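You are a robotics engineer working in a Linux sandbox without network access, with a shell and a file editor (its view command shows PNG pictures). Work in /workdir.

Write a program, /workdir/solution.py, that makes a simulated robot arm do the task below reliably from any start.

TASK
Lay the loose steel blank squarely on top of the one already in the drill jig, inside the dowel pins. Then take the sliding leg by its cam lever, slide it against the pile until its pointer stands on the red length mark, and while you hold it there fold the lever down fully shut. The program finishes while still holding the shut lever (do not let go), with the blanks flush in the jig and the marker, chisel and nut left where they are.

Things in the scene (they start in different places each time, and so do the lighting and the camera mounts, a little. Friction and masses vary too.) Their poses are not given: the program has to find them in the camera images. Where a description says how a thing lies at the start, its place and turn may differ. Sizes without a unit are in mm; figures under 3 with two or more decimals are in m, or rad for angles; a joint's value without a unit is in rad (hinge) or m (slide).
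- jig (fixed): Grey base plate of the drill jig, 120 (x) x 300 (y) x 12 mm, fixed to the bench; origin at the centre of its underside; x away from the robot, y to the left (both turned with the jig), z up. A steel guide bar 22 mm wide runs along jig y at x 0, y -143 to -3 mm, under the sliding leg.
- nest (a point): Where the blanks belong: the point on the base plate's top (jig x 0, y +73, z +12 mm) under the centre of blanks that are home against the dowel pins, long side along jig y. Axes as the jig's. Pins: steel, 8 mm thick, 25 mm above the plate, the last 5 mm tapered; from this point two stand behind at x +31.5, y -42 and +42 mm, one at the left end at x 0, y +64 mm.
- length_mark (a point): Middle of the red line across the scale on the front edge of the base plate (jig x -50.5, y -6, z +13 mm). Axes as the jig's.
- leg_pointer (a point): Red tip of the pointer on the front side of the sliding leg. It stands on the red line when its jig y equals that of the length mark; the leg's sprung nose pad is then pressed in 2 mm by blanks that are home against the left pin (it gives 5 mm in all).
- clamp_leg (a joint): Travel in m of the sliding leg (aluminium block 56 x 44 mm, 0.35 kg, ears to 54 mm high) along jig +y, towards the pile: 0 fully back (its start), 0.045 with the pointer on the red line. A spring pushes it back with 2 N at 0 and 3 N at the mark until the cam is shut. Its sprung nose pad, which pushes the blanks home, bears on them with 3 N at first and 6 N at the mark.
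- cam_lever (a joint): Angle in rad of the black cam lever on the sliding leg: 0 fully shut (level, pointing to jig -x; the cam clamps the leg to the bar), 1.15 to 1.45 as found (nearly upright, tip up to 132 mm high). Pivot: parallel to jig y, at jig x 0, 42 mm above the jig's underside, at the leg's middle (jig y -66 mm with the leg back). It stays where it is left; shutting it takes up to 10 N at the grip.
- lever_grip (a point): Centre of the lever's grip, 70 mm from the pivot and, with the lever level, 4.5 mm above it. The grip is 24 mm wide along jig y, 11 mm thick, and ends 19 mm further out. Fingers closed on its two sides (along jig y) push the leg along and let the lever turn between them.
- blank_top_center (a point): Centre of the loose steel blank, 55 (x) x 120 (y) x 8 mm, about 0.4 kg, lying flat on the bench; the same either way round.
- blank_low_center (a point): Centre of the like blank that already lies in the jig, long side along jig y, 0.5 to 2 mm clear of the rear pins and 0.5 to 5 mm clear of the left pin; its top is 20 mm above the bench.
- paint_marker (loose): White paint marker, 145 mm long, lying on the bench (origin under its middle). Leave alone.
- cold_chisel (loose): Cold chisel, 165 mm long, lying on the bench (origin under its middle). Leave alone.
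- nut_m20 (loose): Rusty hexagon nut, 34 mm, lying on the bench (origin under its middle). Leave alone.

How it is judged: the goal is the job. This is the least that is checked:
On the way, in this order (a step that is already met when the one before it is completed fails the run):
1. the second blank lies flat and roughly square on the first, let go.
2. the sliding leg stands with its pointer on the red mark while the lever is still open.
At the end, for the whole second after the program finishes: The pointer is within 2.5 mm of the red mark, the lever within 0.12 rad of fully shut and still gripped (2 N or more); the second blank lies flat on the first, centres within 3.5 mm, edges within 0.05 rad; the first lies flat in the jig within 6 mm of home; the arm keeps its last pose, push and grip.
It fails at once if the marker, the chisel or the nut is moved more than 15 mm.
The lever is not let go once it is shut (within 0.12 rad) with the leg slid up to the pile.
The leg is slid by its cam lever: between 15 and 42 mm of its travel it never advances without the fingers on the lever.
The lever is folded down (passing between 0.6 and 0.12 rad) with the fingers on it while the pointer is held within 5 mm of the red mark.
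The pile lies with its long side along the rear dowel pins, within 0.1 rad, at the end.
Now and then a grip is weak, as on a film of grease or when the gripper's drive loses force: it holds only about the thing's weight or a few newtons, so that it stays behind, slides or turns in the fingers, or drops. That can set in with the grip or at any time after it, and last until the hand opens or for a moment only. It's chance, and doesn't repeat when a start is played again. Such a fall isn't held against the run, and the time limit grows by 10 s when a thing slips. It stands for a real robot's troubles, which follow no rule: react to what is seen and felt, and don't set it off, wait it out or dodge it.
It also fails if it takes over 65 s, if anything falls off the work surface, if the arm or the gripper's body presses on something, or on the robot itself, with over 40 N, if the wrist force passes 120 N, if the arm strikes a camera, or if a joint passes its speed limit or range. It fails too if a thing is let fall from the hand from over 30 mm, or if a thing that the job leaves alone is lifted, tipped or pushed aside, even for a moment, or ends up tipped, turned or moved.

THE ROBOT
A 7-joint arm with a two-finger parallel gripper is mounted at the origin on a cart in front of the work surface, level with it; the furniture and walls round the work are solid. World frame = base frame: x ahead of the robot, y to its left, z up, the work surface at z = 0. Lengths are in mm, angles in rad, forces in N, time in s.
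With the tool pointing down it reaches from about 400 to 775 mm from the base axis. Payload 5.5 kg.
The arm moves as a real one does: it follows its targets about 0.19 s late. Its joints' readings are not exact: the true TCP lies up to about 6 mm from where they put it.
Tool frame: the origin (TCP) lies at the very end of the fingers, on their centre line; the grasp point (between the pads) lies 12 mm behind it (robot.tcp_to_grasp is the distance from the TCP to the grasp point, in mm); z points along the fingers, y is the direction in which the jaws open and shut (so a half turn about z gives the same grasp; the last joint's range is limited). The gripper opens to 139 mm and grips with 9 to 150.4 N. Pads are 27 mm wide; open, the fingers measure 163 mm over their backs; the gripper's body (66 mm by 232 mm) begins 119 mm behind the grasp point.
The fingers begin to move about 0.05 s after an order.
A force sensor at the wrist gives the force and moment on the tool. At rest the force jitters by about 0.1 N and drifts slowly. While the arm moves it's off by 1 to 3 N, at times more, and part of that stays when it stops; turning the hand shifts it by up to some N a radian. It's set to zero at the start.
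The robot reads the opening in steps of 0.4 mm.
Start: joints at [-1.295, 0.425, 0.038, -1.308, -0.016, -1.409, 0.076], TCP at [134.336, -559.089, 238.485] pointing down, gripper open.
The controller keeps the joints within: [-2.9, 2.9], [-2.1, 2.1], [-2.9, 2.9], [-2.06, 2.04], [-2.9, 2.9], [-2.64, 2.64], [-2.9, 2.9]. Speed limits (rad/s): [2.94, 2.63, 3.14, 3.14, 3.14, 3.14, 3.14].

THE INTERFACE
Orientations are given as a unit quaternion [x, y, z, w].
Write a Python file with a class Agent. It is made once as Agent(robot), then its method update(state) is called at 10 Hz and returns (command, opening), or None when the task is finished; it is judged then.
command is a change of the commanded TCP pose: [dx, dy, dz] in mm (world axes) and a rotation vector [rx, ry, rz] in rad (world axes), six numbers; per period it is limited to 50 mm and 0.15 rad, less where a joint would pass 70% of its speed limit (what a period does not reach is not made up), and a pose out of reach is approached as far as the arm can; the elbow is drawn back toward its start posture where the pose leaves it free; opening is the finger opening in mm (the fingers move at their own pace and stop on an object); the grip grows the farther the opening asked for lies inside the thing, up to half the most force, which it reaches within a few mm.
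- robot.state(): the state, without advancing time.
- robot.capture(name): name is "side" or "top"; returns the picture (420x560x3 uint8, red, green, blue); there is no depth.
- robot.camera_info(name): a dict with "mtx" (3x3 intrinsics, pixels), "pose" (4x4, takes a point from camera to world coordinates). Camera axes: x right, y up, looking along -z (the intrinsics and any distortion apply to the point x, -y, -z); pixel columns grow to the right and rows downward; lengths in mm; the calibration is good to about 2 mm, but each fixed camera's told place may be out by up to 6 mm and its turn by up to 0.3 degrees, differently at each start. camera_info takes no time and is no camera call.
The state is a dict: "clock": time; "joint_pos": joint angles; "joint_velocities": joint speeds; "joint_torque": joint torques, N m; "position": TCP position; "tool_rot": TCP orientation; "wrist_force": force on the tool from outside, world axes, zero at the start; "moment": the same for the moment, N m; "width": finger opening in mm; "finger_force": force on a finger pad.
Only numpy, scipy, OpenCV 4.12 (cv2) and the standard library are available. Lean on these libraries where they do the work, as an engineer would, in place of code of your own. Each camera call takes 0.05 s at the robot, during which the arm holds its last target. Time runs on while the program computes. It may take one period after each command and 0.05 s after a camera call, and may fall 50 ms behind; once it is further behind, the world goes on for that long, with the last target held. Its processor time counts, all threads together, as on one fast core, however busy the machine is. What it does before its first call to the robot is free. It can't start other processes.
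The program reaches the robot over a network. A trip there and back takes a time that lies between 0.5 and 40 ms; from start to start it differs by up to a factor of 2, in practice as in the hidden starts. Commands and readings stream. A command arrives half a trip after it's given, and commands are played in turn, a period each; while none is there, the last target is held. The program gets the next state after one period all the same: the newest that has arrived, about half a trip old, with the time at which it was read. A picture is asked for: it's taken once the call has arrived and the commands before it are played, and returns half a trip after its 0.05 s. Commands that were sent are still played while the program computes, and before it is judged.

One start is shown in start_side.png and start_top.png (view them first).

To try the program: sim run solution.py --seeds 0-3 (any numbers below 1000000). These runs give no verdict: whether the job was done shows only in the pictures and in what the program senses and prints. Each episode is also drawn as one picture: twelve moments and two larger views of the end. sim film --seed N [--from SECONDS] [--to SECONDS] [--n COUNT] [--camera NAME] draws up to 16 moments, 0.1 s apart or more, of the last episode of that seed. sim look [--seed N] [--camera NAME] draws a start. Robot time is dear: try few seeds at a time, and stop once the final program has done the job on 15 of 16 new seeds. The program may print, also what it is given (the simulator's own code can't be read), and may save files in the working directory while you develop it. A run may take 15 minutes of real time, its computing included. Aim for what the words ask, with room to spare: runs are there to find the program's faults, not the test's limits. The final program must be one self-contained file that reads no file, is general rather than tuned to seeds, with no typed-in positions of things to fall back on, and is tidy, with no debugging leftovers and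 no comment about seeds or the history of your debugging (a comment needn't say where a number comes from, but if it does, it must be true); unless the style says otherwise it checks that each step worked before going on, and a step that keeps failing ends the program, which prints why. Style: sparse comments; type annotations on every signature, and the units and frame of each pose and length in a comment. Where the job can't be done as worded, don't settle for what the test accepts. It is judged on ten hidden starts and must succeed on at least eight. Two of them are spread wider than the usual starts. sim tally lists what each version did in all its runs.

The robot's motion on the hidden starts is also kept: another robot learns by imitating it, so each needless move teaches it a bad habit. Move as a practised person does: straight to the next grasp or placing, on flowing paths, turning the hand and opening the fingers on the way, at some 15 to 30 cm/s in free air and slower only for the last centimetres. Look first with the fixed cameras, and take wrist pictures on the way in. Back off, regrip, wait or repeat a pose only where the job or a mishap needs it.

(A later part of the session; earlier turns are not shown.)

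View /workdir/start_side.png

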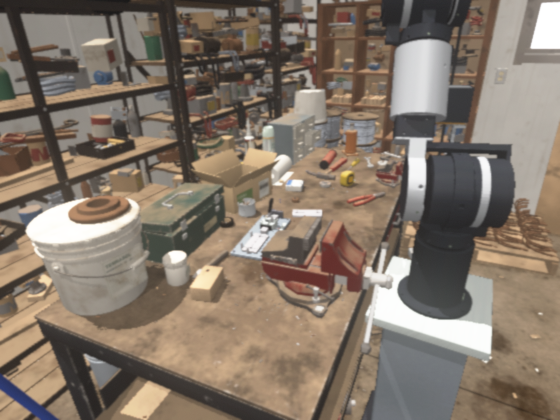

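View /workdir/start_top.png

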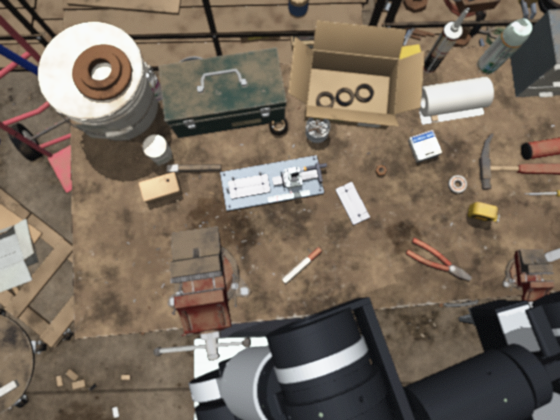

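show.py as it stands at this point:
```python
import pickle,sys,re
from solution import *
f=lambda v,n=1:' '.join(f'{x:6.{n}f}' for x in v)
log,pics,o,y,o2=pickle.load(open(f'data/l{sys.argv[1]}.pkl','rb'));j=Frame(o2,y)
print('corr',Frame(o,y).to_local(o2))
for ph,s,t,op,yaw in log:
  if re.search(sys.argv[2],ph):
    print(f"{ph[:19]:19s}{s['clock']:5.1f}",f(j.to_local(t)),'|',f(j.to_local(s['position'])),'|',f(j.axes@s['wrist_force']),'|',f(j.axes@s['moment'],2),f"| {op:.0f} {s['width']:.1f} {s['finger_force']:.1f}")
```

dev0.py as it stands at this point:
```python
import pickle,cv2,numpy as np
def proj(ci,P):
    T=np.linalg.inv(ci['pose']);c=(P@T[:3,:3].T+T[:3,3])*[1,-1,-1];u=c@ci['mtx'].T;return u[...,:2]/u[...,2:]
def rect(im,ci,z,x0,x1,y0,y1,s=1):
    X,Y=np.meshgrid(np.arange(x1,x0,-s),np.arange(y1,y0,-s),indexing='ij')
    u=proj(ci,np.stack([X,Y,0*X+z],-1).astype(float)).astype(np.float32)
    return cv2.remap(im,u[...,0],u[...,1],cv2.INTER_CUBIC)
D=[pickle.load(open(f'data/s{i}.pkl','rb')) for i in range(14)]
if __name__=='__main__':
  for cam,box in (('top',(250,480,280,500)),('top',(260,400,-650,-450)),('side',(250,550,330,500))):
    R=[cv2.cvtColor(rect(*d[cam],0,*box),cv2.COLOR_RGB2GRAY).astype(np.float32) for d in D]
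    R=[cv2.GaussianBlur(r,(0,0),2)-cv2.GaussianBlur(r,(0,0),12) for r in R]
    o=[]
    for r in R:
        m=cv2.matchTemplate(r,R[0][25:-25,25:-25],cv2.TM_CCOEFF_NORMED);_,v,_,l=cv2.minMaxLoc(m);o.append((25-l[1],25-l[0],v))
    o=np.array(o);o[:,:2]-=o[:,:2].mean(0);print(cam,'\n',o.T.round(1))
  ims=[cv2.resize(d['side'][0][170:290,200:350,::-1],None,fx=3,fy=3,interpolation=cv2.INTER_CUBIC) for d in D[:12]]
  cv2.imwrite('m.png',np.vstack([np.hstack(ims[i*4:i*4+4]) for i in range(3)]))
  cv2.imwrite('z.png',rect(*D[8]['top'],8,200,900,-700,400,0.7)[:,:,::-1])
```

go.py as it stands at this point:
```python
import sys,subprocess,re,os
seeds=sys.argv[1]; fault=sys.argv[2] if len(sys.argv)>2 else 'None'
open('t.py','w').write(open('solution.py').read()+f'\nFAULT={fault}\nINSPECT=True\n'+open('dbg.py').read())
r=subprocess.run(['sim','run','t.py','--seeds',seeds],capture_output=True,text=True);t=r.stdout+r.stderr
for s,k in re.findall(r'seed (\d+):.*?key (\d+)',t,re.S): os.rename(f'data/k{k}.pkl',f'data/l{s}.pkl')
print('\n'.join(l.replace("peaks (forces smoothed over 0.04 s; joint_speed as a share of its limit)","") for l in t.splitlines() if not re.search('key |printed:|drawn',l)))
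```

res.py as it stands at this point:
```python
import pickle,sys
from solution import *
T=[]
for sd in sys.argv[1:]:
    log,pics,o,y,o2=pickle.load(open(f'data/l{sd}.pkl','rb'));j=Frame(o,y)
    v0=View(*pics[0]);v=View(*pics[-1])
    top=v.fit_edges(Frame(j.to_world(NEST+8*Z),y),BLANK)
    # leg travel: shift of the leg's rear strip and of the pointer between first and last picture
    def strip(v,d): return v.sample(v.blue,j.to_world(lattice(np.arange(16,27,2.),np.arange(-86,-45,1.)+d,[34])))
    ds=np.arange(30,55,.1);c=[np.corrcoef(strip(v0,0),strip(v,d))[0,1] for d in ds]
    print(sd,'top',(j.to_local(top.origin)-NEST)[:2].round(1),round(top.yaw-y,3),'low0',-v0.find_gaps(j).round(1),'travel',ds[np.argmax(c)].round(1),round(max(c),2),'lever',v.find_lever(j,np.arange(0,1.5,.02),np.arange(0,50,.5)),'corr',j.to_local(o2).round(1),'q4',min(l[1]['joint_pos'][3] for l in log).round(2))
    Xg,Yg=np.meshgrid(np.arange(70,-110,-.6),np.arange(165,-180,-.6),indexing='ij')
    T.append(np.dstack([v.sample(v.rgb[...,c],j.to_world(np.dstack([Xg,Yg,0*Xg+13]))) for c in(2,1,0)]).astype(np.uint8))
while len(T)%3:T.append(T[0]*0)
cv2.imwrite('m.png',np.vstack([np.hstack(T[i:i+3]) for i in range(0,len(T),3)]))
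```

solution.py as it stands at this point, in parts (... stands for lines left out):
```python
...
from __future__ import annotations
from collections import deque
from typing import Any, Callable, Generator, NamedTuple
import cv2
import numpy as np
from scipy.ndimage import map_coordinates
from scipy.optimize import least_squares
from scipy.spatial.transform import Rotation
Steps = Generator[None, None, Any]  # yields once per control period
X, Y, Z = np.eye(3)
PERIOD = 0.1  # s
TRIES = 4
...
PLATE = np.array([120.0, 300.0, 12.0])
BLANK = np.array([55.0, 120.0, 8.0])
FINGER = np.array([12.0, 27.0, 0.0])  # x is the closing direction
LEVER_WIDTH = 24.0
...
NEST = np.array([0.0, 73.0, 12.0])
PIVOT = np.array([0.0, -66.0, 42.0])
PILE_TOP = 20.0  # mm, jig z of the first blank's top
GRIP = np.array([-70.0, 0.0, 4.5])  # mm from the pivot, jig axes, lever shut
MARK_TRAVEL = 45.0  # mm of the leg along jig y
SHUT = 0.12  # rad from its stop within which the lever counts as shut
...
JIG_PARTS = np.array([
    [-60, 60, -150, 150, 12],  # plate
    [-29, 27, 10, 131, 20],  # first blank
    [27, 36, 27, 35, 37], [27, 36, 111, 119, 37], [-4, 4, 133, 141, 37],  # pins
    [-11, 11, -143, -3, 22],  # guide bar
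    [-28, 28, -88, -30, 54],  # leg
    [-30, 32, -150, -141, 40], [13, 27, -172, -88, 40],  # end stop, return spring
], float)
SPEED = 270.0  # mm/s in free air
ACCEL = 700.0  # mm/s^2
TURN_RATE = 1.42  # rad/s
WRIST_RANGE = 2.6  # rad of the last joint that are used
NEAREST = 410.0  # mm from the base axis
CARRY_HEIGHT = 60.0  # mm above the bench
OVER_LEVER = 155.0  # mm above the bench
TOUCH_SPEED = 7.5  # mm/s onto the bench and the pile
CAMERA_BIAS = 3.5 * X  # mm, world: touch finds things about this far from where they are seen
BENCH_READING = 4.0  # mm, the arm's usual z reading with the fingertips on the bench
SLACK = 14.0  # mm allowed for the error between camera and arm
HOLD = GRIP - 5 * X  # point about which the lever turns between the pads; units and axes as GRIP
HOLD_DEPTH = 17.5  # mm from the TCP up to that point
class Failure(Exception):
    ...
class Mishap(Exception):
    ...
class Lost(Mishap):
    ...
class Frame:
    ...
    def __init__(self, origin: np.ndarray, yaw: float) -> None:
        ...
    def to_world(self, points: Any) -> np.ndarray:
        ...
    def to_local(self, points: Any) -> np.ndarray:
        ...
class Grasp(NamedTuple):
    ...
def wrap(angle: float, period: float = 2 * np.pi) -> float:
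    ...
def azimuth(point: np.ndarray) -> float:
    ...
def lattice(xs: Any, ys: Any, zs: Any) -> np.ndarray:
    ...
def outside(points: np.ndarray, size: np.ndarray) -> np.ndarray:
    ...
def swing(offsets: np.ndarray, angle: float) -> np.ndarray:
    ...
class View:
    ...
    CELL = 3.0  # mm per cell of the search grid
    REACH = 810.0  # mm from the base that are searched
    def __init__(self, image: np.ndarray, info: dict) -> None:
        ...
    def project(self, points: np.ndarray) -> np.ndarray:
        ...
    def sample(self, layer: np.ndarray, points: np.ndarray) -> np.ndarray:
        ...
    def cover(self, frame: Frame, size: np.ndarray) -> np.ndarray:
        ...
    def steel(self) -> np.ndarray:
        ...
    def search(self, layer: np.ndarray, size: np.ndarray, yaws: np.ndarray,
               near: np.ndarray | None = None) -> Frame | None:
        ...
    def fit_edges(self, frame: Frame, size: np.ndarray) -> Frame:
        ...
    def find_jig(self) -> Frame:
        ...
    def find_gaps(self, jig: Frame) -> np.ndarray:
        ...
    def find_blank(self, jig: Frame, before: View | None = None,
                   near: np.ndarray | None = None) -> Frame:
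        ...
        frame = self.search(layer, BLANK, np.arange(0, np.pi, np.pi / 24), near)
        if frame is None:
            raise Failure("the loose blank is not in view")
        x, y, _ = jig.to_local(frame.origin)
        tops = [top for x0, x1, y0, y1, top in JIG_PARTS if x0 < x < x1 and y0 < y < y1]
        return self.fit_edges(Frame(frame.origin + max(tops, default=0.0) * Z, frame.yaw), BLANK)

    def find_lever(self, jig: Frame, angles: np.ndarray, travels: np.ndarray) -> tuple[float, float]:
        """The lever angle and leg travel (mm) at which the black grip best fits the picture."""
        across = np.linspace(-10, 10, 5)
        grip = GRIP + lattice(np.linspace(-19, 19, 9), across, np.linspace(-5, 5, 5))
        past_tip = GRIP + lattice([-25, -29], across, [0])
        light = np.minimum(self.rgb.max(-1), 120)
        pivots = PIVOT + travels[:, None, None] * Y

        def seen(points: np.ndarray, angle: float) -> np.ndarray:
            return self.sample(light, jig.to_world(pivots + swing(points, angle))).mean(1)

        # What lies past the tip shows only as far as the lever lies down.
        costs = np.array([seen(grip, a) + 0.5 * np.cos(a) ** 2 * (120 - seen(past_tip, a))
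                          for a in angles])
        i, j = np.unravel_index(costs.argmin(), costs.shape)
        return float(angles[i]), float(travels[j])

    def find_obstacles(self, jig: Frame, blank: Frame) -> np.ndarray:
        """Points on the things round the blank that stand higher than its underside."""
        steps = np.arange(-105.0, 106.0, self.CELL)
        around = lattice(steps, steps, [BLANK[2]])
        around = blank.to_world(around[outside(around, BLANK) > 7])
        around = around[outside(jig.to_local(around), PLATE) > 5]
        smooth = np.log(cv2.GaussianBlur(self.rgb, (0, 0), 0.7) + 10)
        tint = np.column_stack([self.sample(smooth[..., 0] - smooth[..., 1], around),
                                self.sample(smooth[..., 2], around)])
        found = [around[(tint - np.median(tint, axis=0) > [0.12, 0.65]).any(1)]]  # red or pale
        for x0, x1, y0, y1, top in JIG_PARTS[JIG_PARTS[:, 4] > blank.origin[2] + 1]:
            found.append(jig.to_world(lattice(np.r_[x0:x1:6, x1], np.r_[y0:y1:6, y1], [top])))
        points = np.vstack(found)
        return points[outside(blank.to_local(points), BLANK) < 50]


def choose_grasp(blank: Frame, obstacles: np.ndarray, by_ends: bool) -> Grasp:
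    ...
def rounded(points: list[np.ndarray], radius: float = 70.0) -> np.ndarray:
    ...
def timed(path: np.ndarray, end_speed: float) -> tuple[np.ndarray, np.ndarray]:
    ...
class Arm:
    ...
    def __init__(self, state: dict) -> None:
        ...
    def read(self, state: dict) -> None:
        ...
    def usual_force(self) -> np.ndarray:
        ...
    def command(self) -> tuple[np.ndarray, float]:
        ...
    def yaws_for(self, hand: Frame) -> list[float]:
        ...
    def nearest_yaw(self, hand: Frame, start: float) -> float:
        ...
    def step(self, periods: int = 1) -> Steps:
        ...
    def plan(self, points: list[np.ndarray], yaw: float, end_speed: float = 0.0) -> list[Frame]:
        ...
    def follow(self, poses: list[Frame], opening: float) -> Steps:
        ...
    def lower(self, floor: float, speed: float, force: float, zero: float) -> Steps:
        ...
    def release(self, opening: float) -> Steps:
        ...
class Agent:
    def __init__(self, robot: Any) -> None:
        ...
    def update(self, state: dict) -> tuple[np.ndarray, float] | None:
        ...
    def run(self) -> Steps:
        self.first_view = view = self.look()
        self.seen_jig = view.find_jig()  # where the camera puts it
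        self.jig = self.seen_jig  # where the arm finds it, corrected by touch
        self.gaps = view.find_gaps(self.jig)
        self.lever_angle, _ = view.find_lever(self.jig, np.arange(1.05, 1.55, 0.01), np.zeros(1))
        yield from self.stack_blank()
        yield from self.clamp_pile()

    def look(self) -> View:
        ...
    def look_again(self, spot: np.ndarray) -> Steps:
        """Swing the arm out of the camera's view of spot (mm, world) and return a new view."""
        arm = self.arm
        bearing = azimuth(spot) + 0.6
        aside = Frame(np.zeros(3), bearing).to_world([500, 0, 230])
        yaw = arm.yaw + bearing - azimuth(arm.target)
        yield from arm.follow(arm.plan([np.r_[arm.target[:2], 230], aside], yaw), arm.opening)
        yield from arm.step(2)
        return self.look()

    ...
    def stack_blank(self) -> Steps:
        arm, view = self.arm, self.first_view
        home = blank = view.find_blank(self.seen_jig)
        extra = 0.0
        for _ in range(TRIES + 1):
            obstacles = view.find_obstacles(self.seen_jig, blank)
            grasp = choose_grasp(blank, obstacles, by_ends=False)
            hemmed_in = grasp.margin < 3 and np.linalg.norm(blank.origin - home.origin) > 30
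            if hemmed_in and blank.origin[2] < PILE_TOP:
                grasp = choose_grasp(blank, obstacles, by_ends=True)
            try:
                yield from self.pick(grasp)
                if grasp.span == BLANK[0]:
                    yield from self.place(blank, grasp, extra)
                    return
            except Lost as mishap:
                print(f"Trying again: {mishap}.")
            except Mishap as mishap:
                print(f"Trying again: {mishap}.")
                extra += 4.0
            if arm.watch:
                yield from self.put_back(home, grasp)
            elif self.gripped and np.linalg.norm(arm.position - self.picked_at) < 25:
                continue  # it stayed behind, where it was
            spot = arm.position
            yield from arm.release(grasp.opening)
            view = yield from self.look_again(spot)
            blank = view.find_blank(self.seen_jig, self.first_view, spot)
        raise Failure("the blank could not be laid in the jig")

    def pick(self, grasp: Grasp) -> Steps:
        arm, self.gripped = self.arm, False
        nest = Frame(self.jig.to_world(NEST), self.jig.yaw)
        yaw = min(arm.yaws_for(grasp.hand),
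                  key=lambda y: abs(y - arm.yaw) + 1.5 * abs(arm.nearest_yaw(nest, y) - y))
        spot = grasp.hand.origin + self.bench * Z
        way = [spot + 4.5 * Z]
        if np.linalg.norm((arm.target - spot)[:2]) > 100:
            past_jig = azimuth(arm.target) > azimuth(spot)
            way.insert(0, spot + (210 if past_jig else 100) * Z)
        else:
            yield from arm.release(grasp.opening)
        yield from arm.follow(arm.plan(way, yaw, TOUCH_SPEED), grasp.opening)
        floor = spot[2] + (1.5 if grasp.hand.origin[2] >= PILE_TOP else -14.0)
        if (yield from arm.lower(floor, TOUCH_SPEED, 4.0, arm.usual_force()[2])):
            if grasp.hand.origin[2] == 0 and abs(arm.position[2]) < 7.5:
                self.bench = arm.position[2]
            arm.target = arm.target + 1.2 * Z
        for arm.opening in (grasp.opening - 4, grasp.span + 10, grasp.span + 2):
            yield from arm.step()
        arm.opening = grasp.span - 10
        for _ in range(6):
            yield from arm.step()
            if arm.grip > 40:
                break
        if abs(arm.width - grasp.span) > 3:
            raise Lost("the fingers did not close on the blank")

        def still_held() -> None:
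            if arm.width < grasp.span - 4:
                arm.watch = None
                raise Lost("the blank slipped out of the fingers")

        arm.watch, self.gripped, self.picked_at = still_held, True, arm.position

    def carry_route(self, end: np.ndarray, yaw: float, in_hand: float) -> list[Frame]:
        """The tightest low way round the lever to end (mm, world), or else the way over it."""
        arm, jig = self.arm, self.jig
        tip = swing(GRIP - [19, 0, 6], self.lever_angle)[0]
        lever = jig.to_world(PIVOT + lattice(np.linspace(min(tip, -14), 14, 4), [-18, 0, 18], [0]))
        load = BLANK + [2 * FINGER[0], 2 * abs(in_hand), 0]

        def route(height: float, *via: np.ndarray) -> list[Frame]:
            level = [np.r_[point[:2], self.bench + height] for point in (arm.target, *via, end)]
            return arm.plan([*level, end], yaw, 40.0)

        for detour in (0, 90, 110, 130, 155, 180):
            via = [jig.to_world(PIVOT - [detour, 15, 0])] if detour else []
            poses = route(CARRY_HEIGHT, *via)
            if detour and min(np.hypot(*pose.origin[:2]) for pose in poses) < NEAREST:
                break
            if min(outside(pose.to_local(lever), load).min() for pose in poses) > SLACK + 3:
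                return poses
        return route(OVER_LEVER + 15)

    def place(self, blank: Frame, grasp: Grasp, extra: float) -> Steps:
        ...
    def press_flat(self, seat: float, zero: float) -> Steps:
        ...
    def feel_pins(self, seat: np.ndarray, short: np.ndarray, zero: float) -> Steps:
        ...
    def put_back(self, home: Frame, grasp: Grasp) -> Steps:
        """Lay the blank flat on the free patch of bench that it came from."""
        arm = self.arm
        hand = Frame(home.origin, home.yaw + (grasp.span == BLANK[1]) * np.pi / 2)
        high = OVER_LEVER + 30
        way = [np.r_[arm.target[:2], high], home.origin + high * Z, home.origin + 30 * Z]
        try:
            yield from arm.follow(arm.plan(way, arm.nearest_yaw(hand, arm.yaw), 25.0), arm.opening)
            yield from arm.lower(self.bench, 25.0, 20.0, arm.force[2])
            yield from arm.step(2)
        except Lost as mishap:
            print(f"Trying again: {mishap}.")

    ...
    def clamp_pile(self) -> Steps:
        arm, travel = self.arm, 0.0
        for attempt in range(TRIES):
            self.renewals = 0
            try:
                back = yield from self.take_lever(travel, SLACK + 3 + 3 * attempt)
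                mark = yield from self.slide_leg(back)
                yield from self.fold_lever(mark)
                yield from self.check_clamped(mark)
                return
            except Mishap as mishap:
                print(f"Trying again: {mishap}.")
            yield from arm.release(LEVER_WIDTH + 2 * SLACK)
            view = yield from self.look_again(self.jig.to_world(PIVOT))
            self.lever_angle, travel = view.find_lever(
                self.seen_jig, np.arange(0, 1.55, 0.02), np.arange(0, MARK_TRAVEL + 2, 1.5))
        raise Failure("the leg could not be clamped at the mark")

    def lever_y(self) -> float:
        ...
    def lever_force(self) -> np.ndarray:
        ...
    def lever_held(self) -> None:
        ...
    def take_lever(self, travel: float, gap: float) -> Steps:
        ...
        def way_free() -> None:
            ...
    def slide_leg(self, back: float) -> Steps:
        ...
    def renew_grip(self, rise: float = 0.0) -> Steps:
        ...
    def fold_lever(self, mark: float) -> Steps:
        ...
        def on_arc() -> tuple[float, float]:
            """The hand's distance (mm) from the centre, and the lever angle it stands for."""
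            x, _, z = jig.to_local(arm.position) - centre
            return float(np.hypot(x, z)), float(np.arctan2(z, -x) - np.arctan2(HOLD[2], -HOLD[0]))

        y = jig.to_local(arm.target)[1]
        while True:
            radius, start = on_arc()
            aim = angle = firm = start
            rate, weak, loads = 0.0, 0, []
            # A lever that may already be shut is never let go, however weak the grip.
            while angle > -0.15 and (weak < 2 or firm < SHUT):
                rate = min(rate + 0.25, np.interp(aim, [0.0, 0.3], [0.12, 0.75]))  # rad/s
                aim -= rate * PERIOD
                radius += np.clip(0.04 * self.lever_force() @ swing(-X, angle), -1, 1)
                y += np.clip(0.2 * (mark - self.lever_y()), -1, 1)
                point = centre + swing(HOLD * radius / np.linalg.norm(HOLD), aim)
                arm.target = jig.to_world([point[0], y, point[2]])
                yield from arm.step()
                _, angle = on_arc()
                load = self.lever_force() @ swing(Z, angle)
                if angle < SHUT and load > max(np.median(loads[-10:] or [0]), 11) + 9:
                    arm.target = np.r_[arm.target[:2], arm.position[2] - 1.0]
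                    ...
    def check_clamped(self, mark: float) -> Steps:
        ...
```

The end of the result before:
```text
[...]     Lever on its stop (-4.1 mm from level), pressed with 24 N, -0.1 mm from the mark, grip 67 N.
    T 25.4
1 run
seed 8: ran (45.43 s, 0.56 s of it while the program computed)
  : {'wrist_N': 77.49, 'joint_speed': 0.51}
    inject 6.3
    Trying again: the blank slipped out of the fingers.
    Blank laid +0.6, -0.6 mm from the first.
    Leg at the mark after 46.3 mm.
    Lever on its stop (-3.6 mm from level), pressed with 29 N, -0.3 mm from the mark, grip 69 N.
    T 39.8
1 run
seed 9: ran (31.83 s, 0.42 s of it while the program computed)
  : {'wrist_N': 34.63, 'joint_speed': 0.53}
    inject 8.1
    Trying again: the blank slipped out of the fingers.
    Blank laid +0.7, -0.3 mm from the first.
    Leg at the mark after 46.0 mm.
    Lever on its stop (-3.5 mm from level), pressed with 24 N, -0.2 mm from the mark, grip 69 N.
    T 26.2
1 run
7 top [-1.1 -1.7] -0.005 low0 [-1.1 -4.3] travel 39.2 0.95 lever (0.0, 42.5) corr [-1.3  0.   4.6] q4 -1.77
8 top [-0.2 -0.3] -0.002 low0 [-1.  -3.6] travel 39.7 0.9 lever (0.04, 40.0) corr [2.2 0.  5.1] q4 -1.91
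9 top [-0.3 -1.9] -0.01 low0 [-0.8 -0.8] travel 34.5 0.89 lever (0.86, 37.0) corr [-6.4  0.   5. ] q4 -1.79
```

```bash
cd /workdir; cat > ph.py <<'E'
import pickle,sys,itertools
from solution import *
T=[]
for sd in sys.argv[1:]:
  log,pics,o,y,o2=pickle.load(open(f'data/l{sd}.pkl','rb'));j=Frame(o,y);print('seed',sd)
  for ph,g in itertools.groupby(log,lambda l:l[0]):
    g=list(g);print(f"{ph:30s}{g[0][1]['clock']:5.1f} {len(g):3d}",j.to_local(g[-1][1]['position']).round(),'F',round(max(np.linalg.norm(l[1]['wrist_force']) for l in g)),'v',round(max(np.linalg.norm(a[2]-b[2])*10 for a,b in zip(g,g[1:]+g[-1:]))))
  for p in pics[1:]:
    v=View(*p)
    Xg,Yg=np.meshgrid(np.arange(100,-260,-1.),np.arange(180,-360,-1.),indexing='ij')
    T.append(np.dstack([v.sample(v.rgb[...,c],j.to_world(np.dstack([Xg,Yg,0*Xg+13]))) for c in(2,1,0)]).astype(np.uint8))
while len(T)%3:T.append(T[0]*0)
cv2.imwrite('z.png',np.vstack([np.hstack(T[i:i+3]) for i in range(0,len(T),3)]))
E
python3 ph.py 7 8 9; python3 show.py 7 'place/f' | head -8
```

View /workdir/z.png

```text
seed 7
pick/follow                     0.0  22 [-220. -261.   43.] F 2 v 265
pick/lower                      2.6   9 [-221. -261.    4.] F 1 v 8
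pick                            3.5   5 [-222. -261.    4.] F 15 v 0
place/follow                    4.0  14 [-189. -213.  171.] F 4 v 265
release                         5.4   3 [-154. -157.  174.] F 3 v 0
look_agai/follow                5.7  16 [-125.   72.  232.] F 2 v 265
look_agai                       7.3   2 [-121.   97.  231.] F 2 v 0
pick/follow                     7.5  27 [-221. -260.   41.] F 2 v 261
pick/lower                     10.4   9 [-221. -260.    4.] F 2 v 8
pick                           11.3   5 [-221. -260.    4.] F 38 v 0
place/follow                   11.8  31 [-13.  61.  85.] F 5 v 265
place/lower                    14.9   4 [-14.  61.  40.] F 5 v 40
place/feel_pins                15.3  16 [-2. 79. 29.] F 10 v 95
place/lower                    16.9   8 [-2. 73. 26.] F 12 v 8
place/release                  17.7   2 [-2. 73. 25.] F 7 v 0
take_leve/follow               17.9  19 [-17. -62. 132.] F 2 v 235
take_leve                      19.8   7 [-19. -65. 103.] F 2 v 0
slide_leg                      20.5  17 [-19. -22. 103.] F 21 v 70
fold_leve                      22.2  30 [-80. -21.  31.] F 25 v 60
check_cla                      25.2   3 [-80. -21.  29.] F 34 v 0
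inspect                        25.5  11 [-80. -21.  30.] F 25 v 37
inspect/release                26.6   2 [-80. -21.  30.] F 12 v 0
inspect/look_agai/follow       26.8  27 [-197.  325.  231.] F 2 v 270
inspect/look_agai              29.5   2 [-206.  351.  231.] F 2 v 0
                               29.7   1 [-207.  354.  230.] F 2 v 0
seed 8
pick/follow                     0.0  28 [  47. -230.   41.] F 3 v 266
pick/lower                      3.1   8 [  47. -230.    5.] F 2 v 8
pick                            3.9   5 [  48. -230.    6.] F 7 v 0
place/follow                    4.4  25 [-19.  46. 133.] F 8 v 270
release                         6.9   3 [-23.  50.  75.] F 2 v 0
look_agai/follow                7.2  23 [-75. 325. 231.] F 2 v 265
look_agai                       9.5   2 [-79. 350. 231.] F 2 v 0
pick/follow                     9.7  24 [-96.  50.  44.] F 3 v 266
pick/lower                     12.3  10 [-96.  51.   4.] F 2 v 8
pick                           13.3   4 [-97.  51.   3.] F 18 v 0
put_back/follow                13.8  30 [  41. -230.   72.] F 7 v 265
put_back/lower                 16.8  11 [  41. -229.   10.] F 7 v 25
put_back                       17.9   2 [  41. -229.    5.] F 5 v 0
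release                        18.1   2 [  41. -229.    5.] F 28 v 0
look_agai/follow               18.2  29 [-43. 148. 232.] F 79 v 265
look_agai                      21.1   2 [-48. 174. 232.] F 3 v 0
pick/follow                    21.4  28 [  48. -230.   42.] F 4 v 268
pick/lower                     24.4   7 [  49. -229.    5.] F 2 v 8
pick                           25.1   5 [  49. -228.    6.] F 14 v 0
place/follow                   25.6  27 [-24.  46.  90.] F 7 v 269
place/lower                    28.2   4 [-25.  47.  42.] F 7 v 40
place/feel_pins                28.6  23 [ 2. 64. 30.] F 11 v 86
place/lower                    30.9  10 [ 2. 64. 26.] F 11 v 8
place/release                  31.9   2 [ 2. 63. 25.] F 15 v 0
take_leve/follow               32.1  19 [-15. -63. 131.] F 2 v 239
take_leve                      34.0   7 [-16. -64. 103.] F 2 v 0
slide_leg                      34.8  18 [-16. -20. 103.] F 21 v 70
fold_leve                      36.5  30 [-76. -19.  32.] F 21 v 60
check_cla                      39.5   3 [-76. -19.  30.] F 36 v 0
inspect                        39.9  11 [-75. -19.  32.] F 31 v 49
inspect/release                41.0   2 [-75. -20.  32.] F 10 v 0
inspect/look_agai/follow       41.1  27 [-88. 347. 231.] F 3 v 268
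inspect/look_agai              43.9   2 [-90. 374. 231.] F 3 v 0
                               44.0   1 [-90. 378. 230.] F 3 v 0
seed 9
pick/follow                     0.0  26 [ -47. -296.   43.] F 2 v 269
pick/lower                      2.9   9 [ -48. -297.    4.] F 2 v 8
pick                            3.8   5 [ -47. -298.    5.] F 18 v 0
place/follow                    4.3  30 [-16.  55.  89.] F 7 v 265
place/lower                     7.3   4 [-17.  56.  41.] F 6 v 40
place/feel_pins                 7.7   9 [-8. 64. 30.] F 5 v 21
place/feel_pins/press_fla/lower  8.6   1 [-7. 66. 30.] F 3 v 0
release                         8.7   3 [-2. 68. 31.] F 27 v 0
look_agai/follow                9.0  25 [-134.  333.  231.] F 4 v 261
look_agai                      11.5   2 [-145.  355.  231.] F 2 v 0
pick/follow                    11.7  24 [-11.  74.  63.] F 2 v 268
pick/lower                     14.4   4 [-12.  75.  29.] F 2 v 8
pick                           14.8   5 [-11.  74.  26.] F 5 v 0
place/follow                   15.3   8 [-11.  68.  62.] F 20 v 136
place/lower                    16.1   4 [-15.  65.  38.] F 5 v 40
place/feel_pins                16.5  11 [-6. 75. 29.] F 10 v 56
place/lower                    17.6   9 [-7. 74. 26.] F 14 v 8
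place/release                  18.5   2 [-7. 74. 25.] F 33 v 0
take_leve/follow               18.7  19 [-21. -63. 133.] F 3 v 234
take_leve                      20.6   7 [-22. -65. 104.] F 3 v 0
slide_leg                      21.3  17 [-22. -23. 104.] F 23 v 70
fold_leve                      23.0  30 [-84. -22.  32.] F 24 v 60
check_cla                      26.0   3 [-84. -22.  30.] F 35 v 0
inspect                        26.3  11 [-84. -22.  32.] F 26 v 47
inspect/release                27.4   2 [-84. -22.  31.] F 9 v 0
inspect/look_agai/follow       27.6  27 [-144.  334.  231.] F 5 v 266
inspect/look_agai              30.3   2 [-149.  360.  231.] F 2 v 0
                               30.5   1 [-149.  364.  230.] F 1 v 0
corr [-1.30327799e+00  4.75991315e-15  4.60709928e+00]
place/follow         4.0 -219.2 -260.4    3.6 | -220.6 -260.5   -0.7 |    0.0   -0.4   -3.6 |  -0.00  -0.02   0.00 | 45 54.2 75.2
place/follow         4.1 -219.2 -260.4   13.8 | -220.1 -260.6   -0.3 |    0.1   -0.3   -3.6 |   0.00  -0.02   0.02 | 45 54.2 75.2
place/follow         4.2 -219.2 -260.4   30.6 | -220.0 -260.5    1.2 |   -0.1   -0.9   -0.5 |  -0.01  -0.01  -0.00 | 45 55.7 0.0
place/follow         4.3 -219.2 -260.4   54.3 | -220.0 -260.2    6.2 |    0.3   -0.6   -1.7 |  -0.00  -0.01   0.01 | 45 56.8 0.0
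place/follow         4.4 -219.2 -260.4   80.8 | -219.8 -259.9   17.2 |    0.4   -0.3   -1.5 |   0.01  -0.00   0.01 | 45 56.8 0.0
place/follow         4.5 -219.1 -260.3  103.9 | -219.4 -260.2   34.9 |    0.5   -0.2   -1.8 |   0.01  -0.02   0.01 | 45 56.8 0.0
place/follow         4.6 -217.6 -257.9  124.7 | -218.8 -260.6   57.8 |   -0.1    0.2   -0.2 |   0.01   0.01  -0.02 | 45 56.8 0.0
```

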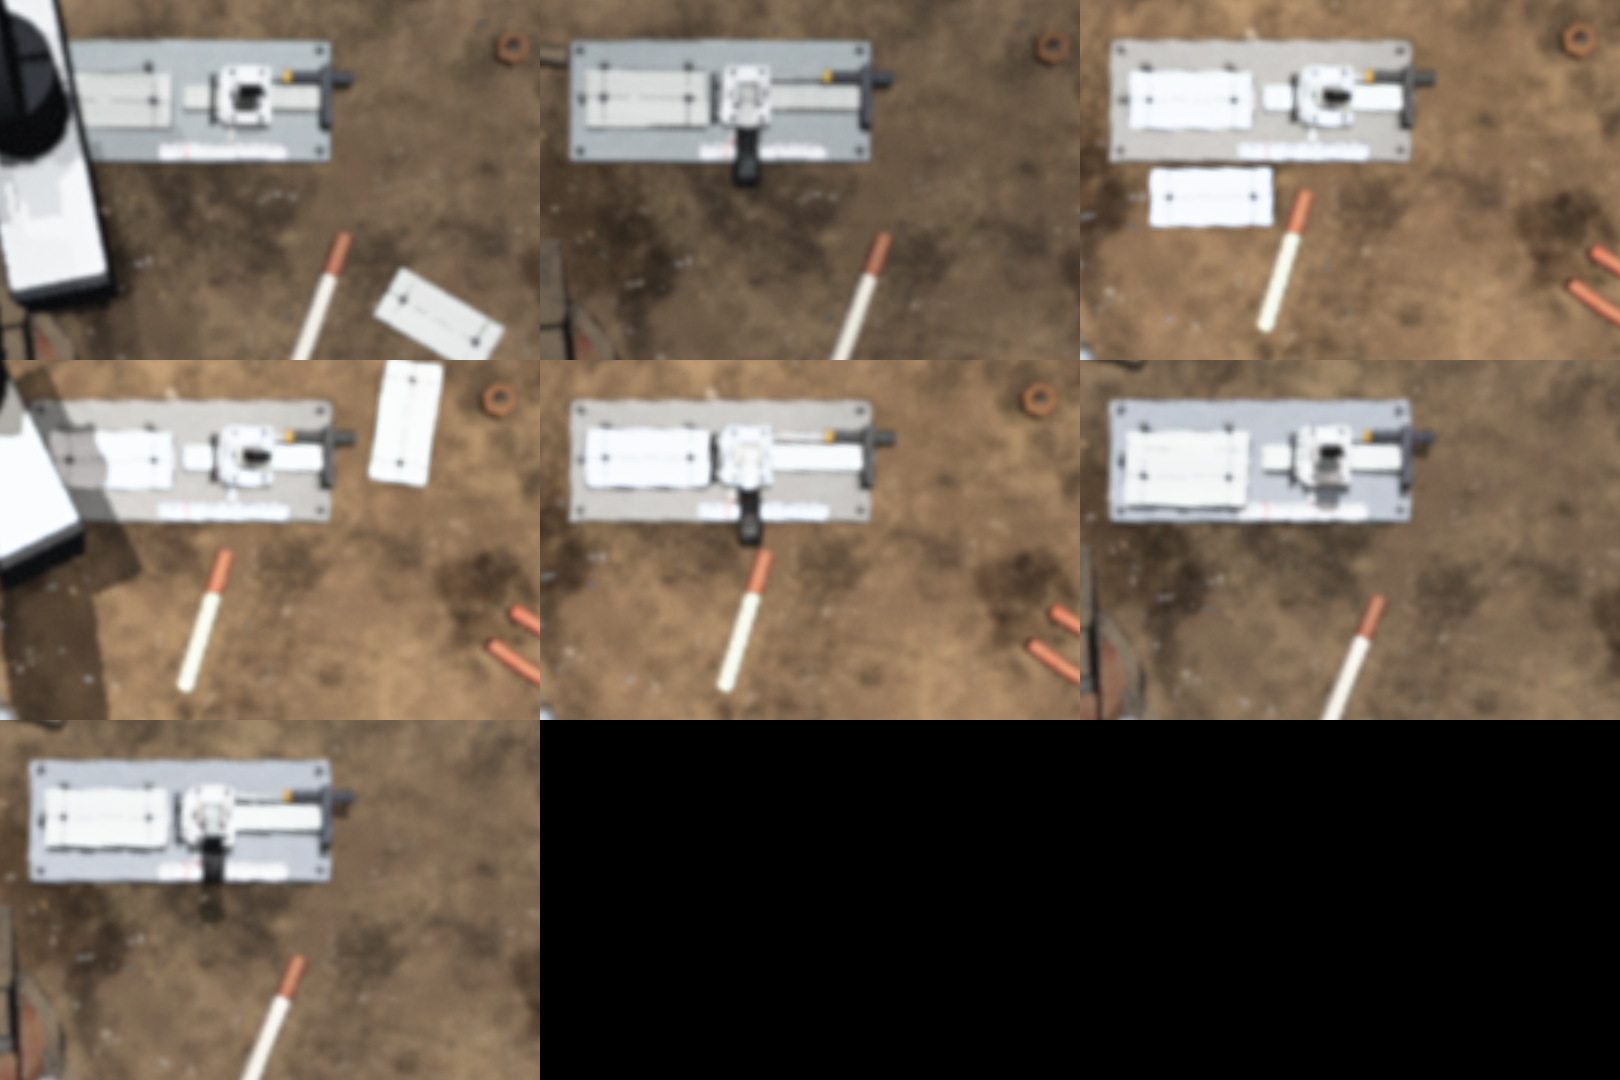

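```bash
cd /workdir; python3 show.py 8 'put_back$|^release|^look' | sed -n 29,38p | cut -c1-140; python3 - <<'E'
s=open('solution.py').read()
def R(a,b):
    global s
    assert s.count(a)==1,(a,s.count(a)); s=s.replace(a,b)
def B(a,z,b):
    global s
    i=s.index(a);k=s.index(z,i);s=s[:i]+b+s[k:]
B("    def find_lever","    def find_obstacles",'''    def find_lever(self, jig: Frame, least_angle: float, most_travel: float) -> tuple[float, float]:
        """The lever angle and leg travel (mm) at which the lever covers the most black."""
        angles, travels = np.arange(least_angle, 1.55, 0.01), np.arange(0, most_travel + 1, 1.5)
        handle = GRIP + lattice(np.linspace(-19, 34, 12), np.linspace(-9, 9, 5), [-5, 0, 5])
        brown = np.maximum(self.rgb[..., 0] - self.blue - 6, 0)
        black = np.clip(115 - self.rgb.max(-1) - 8 * brown, -50, 50)
        scores = []
        for angle in angles:
            points = jig.to_world(PIVOT + travels[:, None, None] * Y + swing(handle, angle))
            area = cv2.contourArea(cv2.convexHull(self.project(points[0]).astype(np.float32)))
            scores.append(area * self.sample(black, points).mean(1))
        i, j = np.unravel_index(np.argmax(scores), np.shape(scores))
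        return float(angles[i]), float(travels[j])

''')
R("view.find_lever(self.jig, np.arange(1.05, 1.55, 0.01), np.zeros(1))","view.find_lever(self.jig, 1.05, 0.0)")
R("""view.find_lever(
                self.seen_jig, np.arange(0, 1.55, 0.02), np.arange(0, MARK_TRAVEL + 2, 1.5))""","view.find_lever(self.seen_jig, 0.0, MARK_TRAVEL)")
R("""self.first_view, spot)
""","""self.first_view, spot)
            self.lever_angle, _ = view.find_lever(self.seen_jig, 0.0, 0.0)  # it may have been hit
""")
R("bearing = azimuth(spot) + 0.6","bearing = max(azimuth(spot), azimuth(self.jig.to_world(PIVOT))) + 0.6")
R("Swing the arm out of the camera's view of spot (mm, world) and return a new view.","Swing the arm aside and return a new view of the lever and of spot (mm, world).")
R("if arm.width < grasp.span - 4:","if arm.width < grasp.span - 4 or (arm.grip < 0.2 and arm.force[2] > empty - 2):")
R("""        if (yield from arm.lower(floor, TOUCH_SPEED, 4.0, arm.usual_force()[2])):""","""        empty = arm.usual_force()[2]
        if (yield from arm.lower(floor, TOUCH_SPEED, 4.0, empty)):""")
B("        tip = swing(GRIP - [19","    def place",'''        tip = min(swing(GRIP - [19, 0, 6], self.lever_angle)[0], -16)
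        # The blank passes at the height of the lever's foot; the fingers must clear its tip too.
        foot = jig.to_world(PIVOT + lattice([-16, 0, 16], [-16, 0, 16], [0]))
        lever = jig.to_world(PIVOT + lattice(np.linspace(tip, 16, 5), [-12, 12], [0]))
        checks = ((foot, BLANK + 2 * abs(in_hand) * Y), (lever, FINGER + (FINGER + BLANK) * X))

        def route(height: float, via: list[np.ndarray]) -> list[Frame]:
            level = [np.r_[point[:2], self.bench + height] for point in (arm.target, *via, end)]
            return arm.plan([*level, end], yaw, 40.0)

        def clear(poses: list[Frame]) -> bool:
            return all(outside(pose.to_local(points), size).min() > SLACK + 3
                       for pose in poses for points, size in checks)

        ways = [[jig.to_world(PIVOT + [-detour, y, 0]) for y in ys]
                for detour in (85, 100, 115, 135) for ys in ([75], [-85, 75])]
        nearest = min(NEAREST, np.hypot(*arm.target[:2]) - 1)
        for via in [[], *ways]:
            poses = route(CARRY_HEIGHT, via)
            if min(np.hypot(*pose.origin[:2]) for pose in poses) > nearest and clear(poses):
                return poses
        return route(OVER_LEVER + 15, [])

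''')
R("""home.origin + 30 * Z]""","""home.origin + 20 * Z]""")
R("arm.nearest_yaw(hand, arm.yaw), 25.0)","arm.nearest_yaw(hand, arm.yaw), 15.0)")
R("arm.lower(self.bench, 25.0, 20.0, arm.force[2])","arm.lower(self.bench + 3, 15.0, 20.0, arm.usual_force()[2])")
open('solution.py','w').write(s)
E
sed -i 's/v.find_lever(j,np.arange(0,1.5,.02),np.arange(0,50,.5))/v.find_lever(j,0,50)/' res.py
cat > dev3.py <<'E'
from solution import *
from dev0 import D
import pickle,time
for i,d in enumerate(D):
    v=View(*d['top']);j=v.find_jig();b=v.find_blank(j)
    class Rb:
        def state(s): return d['st']
    a=Agent(Rb());a.jig=j;a.lever_angle=v.find_lever(j,1.05,0)[0];a.arm.target=b.origin+5*Z;a.arm.yaw=j.yaw+wrap(b.yaw-j.yaw,np.pi)
    sh=8+14*abs(np.sin((a.arm.yaw-j.yaw)/2));t=time.process_time();P=a.carry_route(j.to_world([-max(14,sh),73-sh,43]),j.yaw,0);t=time.process_time()-t
    L=j.to_local([p.origin for p in P])
    print(i,round(a.lever_angle,2),np.round(v.find_lever(j,0,45),2),len(P),L[:,2].max().round(),np.interp([-150,-66,0],L[:,1],L[:,0]).round(),round(t,3))
for sd in (1,2,3,4,5,7,8,9):
    log,pics,o,y,o2=pickle.load(open(f'data/l{sd}.pkl','rb'));j=View(*pics[0]).find_jig();print(sd,[np.round(View(*p).find_lever(j,0,45),2) for p in pics])
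E
python3 dev3.py
```

```text
look_agai            9.6  -81.7  355.3  224.9 |  -81.1  350.1  225.9 |    0.2    0.8    0.4 |   0.14   0.01  -0.01 | 83 83.0 0.0
put_back            17.9   38.9 -228.5   -2.1 |   38.9 -228.8    2.6 |    1.7    1.7   -4.9 |   0.00  -0.03  -0.00 | 110 119.4 75.2
put_back            17.9   38.9 -228.5   -2.1 |   38.8 -228.8    0.2 |    1.7    1.3   -4.9 |  -0.01  -0.04   0.01 | 110 119.4 75.2
release             18.1   38.9 -228.5   -2.1 |   38.9 -228.9   -0.4 |   -1.8    5.7   19.9 |   0.72  -0.23   0.16 | 134 119.4 75.2
release             18.1   38.9 -228.5   -2.1 |   38.7 -229.0   -0.5 |  -14.4    8.1   22.4 |   1.51   3.94   0.20 | 134 122.4 12.4
look_agai/follow    18.2   38.9 -228.5    1.4 |   34.1 -228.6   -0.0 |  -34.2   23.5   67.7 |   5.60   5.48   1.18 | 134 132.6 33.9
look_agai/follow    18.4   38.9 -228.5   11.5 |   33.5 -228.5    0.0 |  -33.9   22.4   61.8 |   5.28   5.83   1.09 | 134 133.8 30.9
look_agai/follow    18.4   38.9 -228.5   28.4 |   33.4 -228.3    0.2 |  -24.6   14.2   31.9 |   3.23   5.28   0.64 | 134 134.2 16.1
look_agai/follow    18.6   38.9 -228.5   52.0 |   37.0 -229.0    2.6 |    3.0    1.4   -1.6 |   0.02  -0.18   0.01 | 134 134.5 0.0
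look_agai/follow    18.6   38.9 -228.5   78.5 |   36.9 -228.5   12.3 |    1.8    1.9   -2.2 |   0.04   0.00   0.01 | 134 134.5 0.0
0 1.27 [1.27 0.  ] 23 64.0 [ -93. -100.  -88.] 0.003
1 1.23 [1.23 1.5 ] 23 64.0 [ -90. -100.  -88.] 0.003
2 1.21 [1.21 0.  ] 20 64.0 [-93. -97. -87.] 0.002
3 1.35 [1.35 1.5 ] 23 64.0 [-72. -85. -75.] 0.002
4 1.26 [1.26 0.  ] 22 64.0 [-94. -97. -87.] 0.003
5 1.18 [1.17 1.5 ] 28 64.0 [ -98. -100.  -88.] 0.004
6 1.31 [1.31 0.  ] 20 64.0 [-132. -115.  -91.] 0.003
7 1.21 [1.2 3. ] 22 64.0 [-165. -123.  -84.] 0.002
8 1.25 [1.26 1.5 ] 24 64.0 [ -79. -100.  -88.] 0.003
9 1.26 [1.26 0.  ] 23 64.0 [ -94. -100.  -88.] 0.003
10 1.42 [1.37 3.  ] 18 64.0 [-135. -109.  -80.] 0.001
11 1.2 [1.2 0. ] 26 64.0 [ -95. -100.  -88.] 0.003
12 1.18 [1.18 0.  ] 23 64.0 [-106. -103.  -89.] 0.003
13 1.35 [1.35 0.  ] 25 64.0 [-82. -85. -75.] 0.002
1 [array([1.23, 1.5 ]), array([ 0.12, 43.5 ])]
2 [array([1.21, 0.  ]), array([ 0.16, 36.  ])]
3 [array([1.35, 1.5 ]), array([ 0.12, 39.  ])]
4 [array([1.26, 0.  ]), array([ 0.11, 39.  ])]
5 [array([1.17, 1.5 ]), array([ 0.11, 37.5 ])]
7 [array([1.2, 3. ]), array([1.21, 3.  ]), array([ 0., 39.])]
8 [array([1.26, 1.5 ]), array([1.26, 1.5 ]), array([1.26, 1.5 ]), array([3.00e-02, 4.05e+01])]
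9 [array([1.26, 0.  ]), array([1.26, 0.  ]), array([ 0.52, 36.  ])]
```

```bash
cd /workdir; python3 - <<'E'
s=open('solution.py').read()
def R(a,b):
    global s
    assert s.count(a)==1,(a,s.count(a)); s=s.replace(a,b)
R("np.linspace(-19, 34, 12)","np.linspace(-17, 25, 10)")
R("self.blue - 6, 0)","self.blue - 11, 0)")
R("- 8 * brown","- 6 * brown")
R("""                if angle < SHUT and load > max(np.median(loads[-10:] or [0]), 11) + 9:
""","""                stop_load = max(np.median(loads[-10:] or [0]), 11) + (9 if angle < 0.04 else 25)
                if angle < 0.25 and load > stop_load:
""")
open('solution.py','w').write(s)
E
python3 dev3.py | cut -c1-110;python3 go.py 10 "('fold_leve',0.8,24.3,9)"; python3 go.py 11 "('fold_leve',0.7,60,0.7)";python3 go.py 12 "('place/follow',0.1,57,1.0)"; python3 res.py 10 11 12; python3 show.py 10 'fold' | cut -c1-140
```

```text
0 1.28 [1.28 0.  ] 23 64.0 [ -93. -100.  -88.] 0.003
1 1.24 [1.24 1.5 ] 23 64.0 [ -90. -100.  -88.] 0.003
2 1.22 [1.22 0.  ] 20 64.0 [-93. -97. -87.] 0.003
3 1.35 [1.35 1.5 ] 23 64.0 [-72. -85. -75.] 0.002
4 1.26 [1.26 0.  ] 22 64.0 [-94. -97. -87.] 0.003
5 1.18 [1.18 1.5 ] 28 64.0 [ -98. -100.  -88.] 0.004
6 1.31 [1.31 0.  ] 20 64.0 [-132. -115.  -91.] 0.003
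7 1.23 [1.2 3. ] 22 64.0 [-165. -123.  -84.] 0.002
8 1.26 [1.26 1.5 ] 24 64.0 [ -79. -100.  -88.] 0.003
9 1.27 [1.27 0.  ] 23 64.0 [ -94. -100.  -88.] 0.003
10 1.42 [1.37 3.  ] 18 64.0 [-135. -109.  -80.] 0.001
11 1.21 [1.21 0.  ] 26 64.0 [ -95. -100.  -88.] 0.004
12 1.18 [1.18 0.  ] 23 64.0 [-106. -103.  -89.] 0.003
13 1.35 [1.35 0.  ] 25 64.0 [-82. -85. -75.] 0.002
1 [array([1.24, 1.5 ]), array([ 0.17, 43.5 ])]
2 [array([1.22, 0.  ]), array([ 0.16, 34.5 ])]
3 [array([1.35, 1.5 ]), array([ 0.06, 39.  ])]
4 [array([1.26, 0.  ]), array([2.0e-02, 3.9e+01])]
5 [array([1.18, 1.5 ]), array([ 0.14, 37.5 ])]
7 [array([1.2, 3. ]), array([1.21, 3.  ]), array([ 0.07, 39.  ])]
8 [array([1.26, 1.5 ]), array([1.26, 1.5 ]), array([1.26, 1.5 ]), array([ 0.2, 42. ])]
9 [array([1.27, 0.  ]), array([1.27, 1.5 ]), array([ 0.51, 34.5 ])]
seed 10: ran (24.03 s, 0.28 s of it while the program computed)
  : {'wrist_N': 43.86, 'joint_speed': 0.54}
    Blank laid +0.7, -0.5 mm from the first.
    Leg at the mark after 47.4 mm.
    inject 14.4
    Renewing a weak grip on the lever.
    Lever on its stop (-0.7 mm from level), pressed with 31 N, -0.0 mm from the mark, grip 72 N.
    T 18.2
1 run
seed 11: ran (25.02 s, 0.28 s of it while the program computed)
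  : {'wrist_N': 31.03, 'joint_speed': 0.52}
    Blank laid +0.7, -0.3 mm from the first.
    Leg at the mark after 46.3 mm.
    inject 15.5
    Renewing a weak grip on the lever.
    Lever on its stop (-0.1 mm from level), pressed with 14 N, +0.1 mm from the mark, grip 71 N.
    T 19.3
1 run
seed 12: ran (25.61 s, 0.28 s of it while the program computed)
  : {'wrist_N': 33.64, 'joint_speed': 0.51}
    inject 4.6
    Trying again: the blank slipped out of the fingers.
    Blank laid +0.4, -0.8 mm from the first.
    Leg at the mark after 47.1 mm.
    Lever on its stop (-3.7 mm from level), pressed with 24 N, -0.0 mm from the mark, grip 66 N.
    T 19.8
1 run
10 top [-0.5 -0.7] 0.001 low0 [-1.4 -3.5] travel 39.8 0.76 lever (0.21, 42.0) corr [ 1.3 -0.   4. ] q4 -1.94
11 top [-1.  -1.4] -0.001 low0 [-1.5 -1.2] travel 38.6 0.94 lever (0.14, 37.5) corr [ 8.6 -0.   4.8] q4 -1.61
12 top [-0.5  0.1] 0.0 low0 [-0.8 -1.2] travel 43.4 0.93 lever (0.01, 43.5) corr [-0.1 -0.   4.2] q4 -1.61
corr [ 1.32935027e+00 -6.28097212e-15  3.98727214e+00]
fold_leve           13.5   -8.8  -18.6  100.1 |   -6.8  -22.8   99.8 |   -2.7  -10.9   11.6 |  -2.89   0.99  -0.00 | 22 23.5 70.5
fold_leve           13.6  -12.6  -18.8  100.0 |   -6.8  -21.9   99.9 |   -2.4  -11.8   10.6 |  -3.22   0.86  -0.01 | 22 23.5 70.5
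fold_leve           13.7  -18.3  -19.0   99.0 |   -7.1  -21.5   99.9 |    0.4  -12.2    3.0 |  -3.32  -0.04   0.01 | 22 23.5 70.5
fold_leve           13.8  -23.8  -19.3   97.3 |   -8.0  -21.6   99.9 |    6.5  -12.0   -3.0 |  -3.18  -1.99   0.03 | 22 23.5 70.5
fold_leve           13.9  -29.0  -19.5   95.0 |   -9.4  -21.7   99.7 |   14.2  -11.3   -6.8 |  -3.11  -4.62   0.03 | 22 23.5 70.6
fold_leve           14.0  -34.0  -19.7   92.3 |  -13.0  -21.9   99.2 |   14.7  -11.3   -6.2 |  -3.01  -4.83   0.00 | 22 23.5 70.7
fold_leve           14.1  -39.0  -19.9   89.5 |  -18.1  -22.3   98.0 |   13.8  -10.8    1.9 |  -2.84  -4.50  -0.01 | 22 23.5 70.8
fold_leve           14.2  -43.9  -19.9   86.6 |  -23.3  -22.8   96.3 |   11.0  -10.3   10.7 |  -2.64  -3.78  -0.03 | 22 23.5 70.9
fold_leve           14.3  -48.7  -19.8   83.4 |  -28.8  -23.2   94.0 |    8.4   -9.4   16.4 |  -2.54  -3.05  -0.03 | 22 23.5 71.1
fold_leve           14.4  -53.3  -19.8   80.0 |  -34.2  -23.3   91.3 |    6.8   -9.4   16.8 |  -2.49  -2.71  -0.05 | 22 23.5 71.2
fold_leve           14.5  -57.2  -19.6   75.7 |  -39.8  -23.2   88.1 |    3.0  -10.5   -2.2 |  -2.62  -0.91   0.03 | 22 23.9 5.0
fold_leve           14.6  -47.3  -19.6   84.6 |  -46.7  -22.5   83.8 |    3.8  -10.5   -3.2 |  -2.80  -1.05   0.03 | 22 24.3 5.2
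fold_leve           14.7  -47.3  -19.6   84.6 |  -51.2  -22.5   80.2 |    3.6  -10.9   -4.0 |  -2.87  -1.20   0.02 | 22 24.3 5.2
fold_leve/renew_gri 14.8  -47.3  -19.6   84.6 |  -51.3  -22.3   80.3 |    2.0  -10.8   -6.5 |  -2.83  -0.56   0.03 | 31 24.3 5.3
fold_leve/renew_gri 14.9  -47.3  -19.6   84.6 |  -48.3  -22.3   83.3 |    0.8   -7.7   -2.5 |  -2.05  -0.10  -0.01 | 31 26.5 3.9
fold_leve/renew_gri 15.0  -47.3  -19.6   87.9 |  -47.0  -21.6   84.5 |    0.2   -7.1   -2.4 |  -1.75   0.08  -0.04 | 31 30.7 3.3
fold_leve/renew_gri 15.1  -47.3  -19.6   87.9 |  -46.8  -21.4   84.7 |    0.7   -7.2   -3.5 |  -1.72  -0.10   0.01 | 31 31.1 3.3
fold_leve/renew_gri 15.2  -47.3  -19.6   87.9 |  -46.3  -21.4   85.5 |    3.2   -7.5   -6.3 |  -1.83  -0.89   0.03 | 31 31.5 3.5
fold_leve/renew_gri 15.3  -47.3  -19.6   87.9 |  -46.1  -21.4   86.3 |    3.3   -7.7   -6.1 |  -1.87  -0.89   0.03 | 31 31.5 3.6
fold_leve/renew_gri 15.4  -47.3  -19.6   87.9 |  -46.3  -21.4   86.7 |    3.2   -7.5   -6.4 |  -1.88  -0.89   0.02 | 26 31.5 3.6
fold_leve/renew_gri 15.5  -47.3  -19.6   87.9 |  -46.2  -21.4   87.0 |    4.4   -9.4   -7.8 |  -2.21  -1.15   0.04 | 22 29.6 4.2
fold_leve/renew_gri 15.6  -47.3  -19.6   87.9 |  -46.0  -21.9   87.3 |    5.6  -11.4   -9.7 |  -2.81  -1.54   0.03 | 22 25.0 5.3
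fold_leve/renew_gri 15.7  -47.3  -19.6   87.9 |  -45.9  -22.0   87.5 |    7.4  -12.1  -15.4 |  -3.14  -1.82  -0.02 | 22 23.5 72.3
fold_leve           15.8  -47.0  -19.8   85.7 |  -45.9  -21.9   87.5 |    8.4  -12.2  -18.9 |  -3.18  -2.01  -0.03 | 22 23.5 72.3
fold_leve           15.9  -49.4  -20.1   82.6 |  -45.8  -21.8   87.6 |    9.4  -12.5  -21.9 |  -3.23  -2.21  -0.03 | 22 23.5 72.3
fold_leve           16.0  -53.3  -20.3   78.4 |  -45.9  -21.9   87.4 |    5.3  -11.5  -11.6 |  -2.97  -1.20  -0.01 | 22 23.5 72.3
fold_leve           16.1  -57.6  -20.3   74.7 |  -46.6  -22.8   86.6 |   -2.5   -9.9   17.4 |  -2.44   0.21   0.01 | 22 23.5 72.2
fold_leve           16.2  -62.0  -20.1   70.8 |  -48.5  -24.0   84.6 |   -6.3   -9.1   31.8 |  -2.28   0.86  -0.07 | 22 23.5 72.4
fold_leve           16.3  -66.1  -19.8   66.5 |  -52.1  -24.1   80.9 |   -5.7   -9.1   27.3 |  -2.39   0.59  -0.08 | 22 23.5 72.5
fold_leve           16.4  -69.7  -19.6   61.8 |  -55.8  -24.1   76.9 |   -2.6   -9.5   22.3 |  -2.53  -0.32  -0.11 | 22 23.5 72.6
fold_leve           16.5  -72.7  -19.4   56.7 |  -59.1  -23.9   72.7 |    0.4   -9.9   20.8 |  -2.68  -1.13  -0.14 | 22 23.5 72.6
fold_leve           16.6  -75.1  -19.2   51.2 |  -62.0  -23.7   68.8 |    4.5  -10.3   17.0 |  -2.75  -2.20  -0.16 | 22 23.5 72.6
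fold_leve           16.7  -77.0  -19.1   45.8 |  -64.7  -23.6   64.6 |    5.0  -10.3   16.7 |  -2.72  -2.23  -0.18 | 22 23.5 72.5
fold_leve           16.8  -78.1  -19.0   41.5 |  -67.4  -23.4   59.6 |    6.2  -10.3   15.3 |  -2.74  -2.59  -0.17 | 22 23.5 72.4
fold_leve           16.9  -78.8  -19.0   38.0 |  -70.0  -23.2   54.2 |    4.5  -11.3   15.1 |  -3.03  -2.19  -0.21 | 22 23.5 72.4
fold_leve           17.0  -79.3  -18.9   35.2 |  -72.0  -23.1   49.0 |    3.9  -11.6   15.9 |  -3.04  -2.07  -0.23 | 22 23.5 72.3
fold_leve           17.1  -79.5  -18.9   33.0 |  -73.4  -23.0   44.5 |    3.8  -12.0   14.6 |  -3.12  -2.15  -0.22 | 22 23.5 72.3
fold_leve           17.2  -79.6  -18.9   31.3 |  -74.3  -22.9   40.9 |    4.2  -12.3   12.8 |  -3.15  -2.24  -0.24 | 22 23.5 72.3
fold_leve           17.3  -79.6  -18.9   29.9 |  -75.0  -22.9   38.0 |    5.0  -11.5   15.4 |  -2.90  -2.34  -0.19 | 22 23.5 72.2
fold_leve           17.4  -79.6  -18.9   28.8 |  -75.4  -22.8   35.7 |    3.4  -12.2   14.7 |  -3.06  -1.84  -0.22 | 22 23.5 72.3
fold_leve           17.5  -79.6  -18.9   27.9 |  -75.6  -22.9   33.9 |    3.3  -11.3   13.1 |  -2.93  -1.91  -0.21 | 22 23.5 72.3
fold_leve           17.6  -79.5  -19.0   26.9 |  -75.7  -22.8   32.3 |    3.1  -12.2   12.4 |  -3.14  -1.87  -0.23 | 22 23.5 72.3
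fold_leve           17.7  -79.5  -19.0   25.9 |  -75.9  -22.9   31.2 |    1.7  -12.0   16.7 |  -2.99  -1.45  -0.23 | 22 23.5 72.3
fold_leve           17.8  -79.4  -19.0   25.0 |  -76.0  -22.9   30.2 |    2.7  -11.1   12.6 |  -2.84  -1.57  -0.19 | 22 23.5 72.3
fold_leve           17.9  -79.4  -19.0   24.0 |  -75.9  -22.8   29.2 |    1.3  -11.2   20.8 |  -2.73  -1.32  -0.20 | 22 23.5 72.2
```

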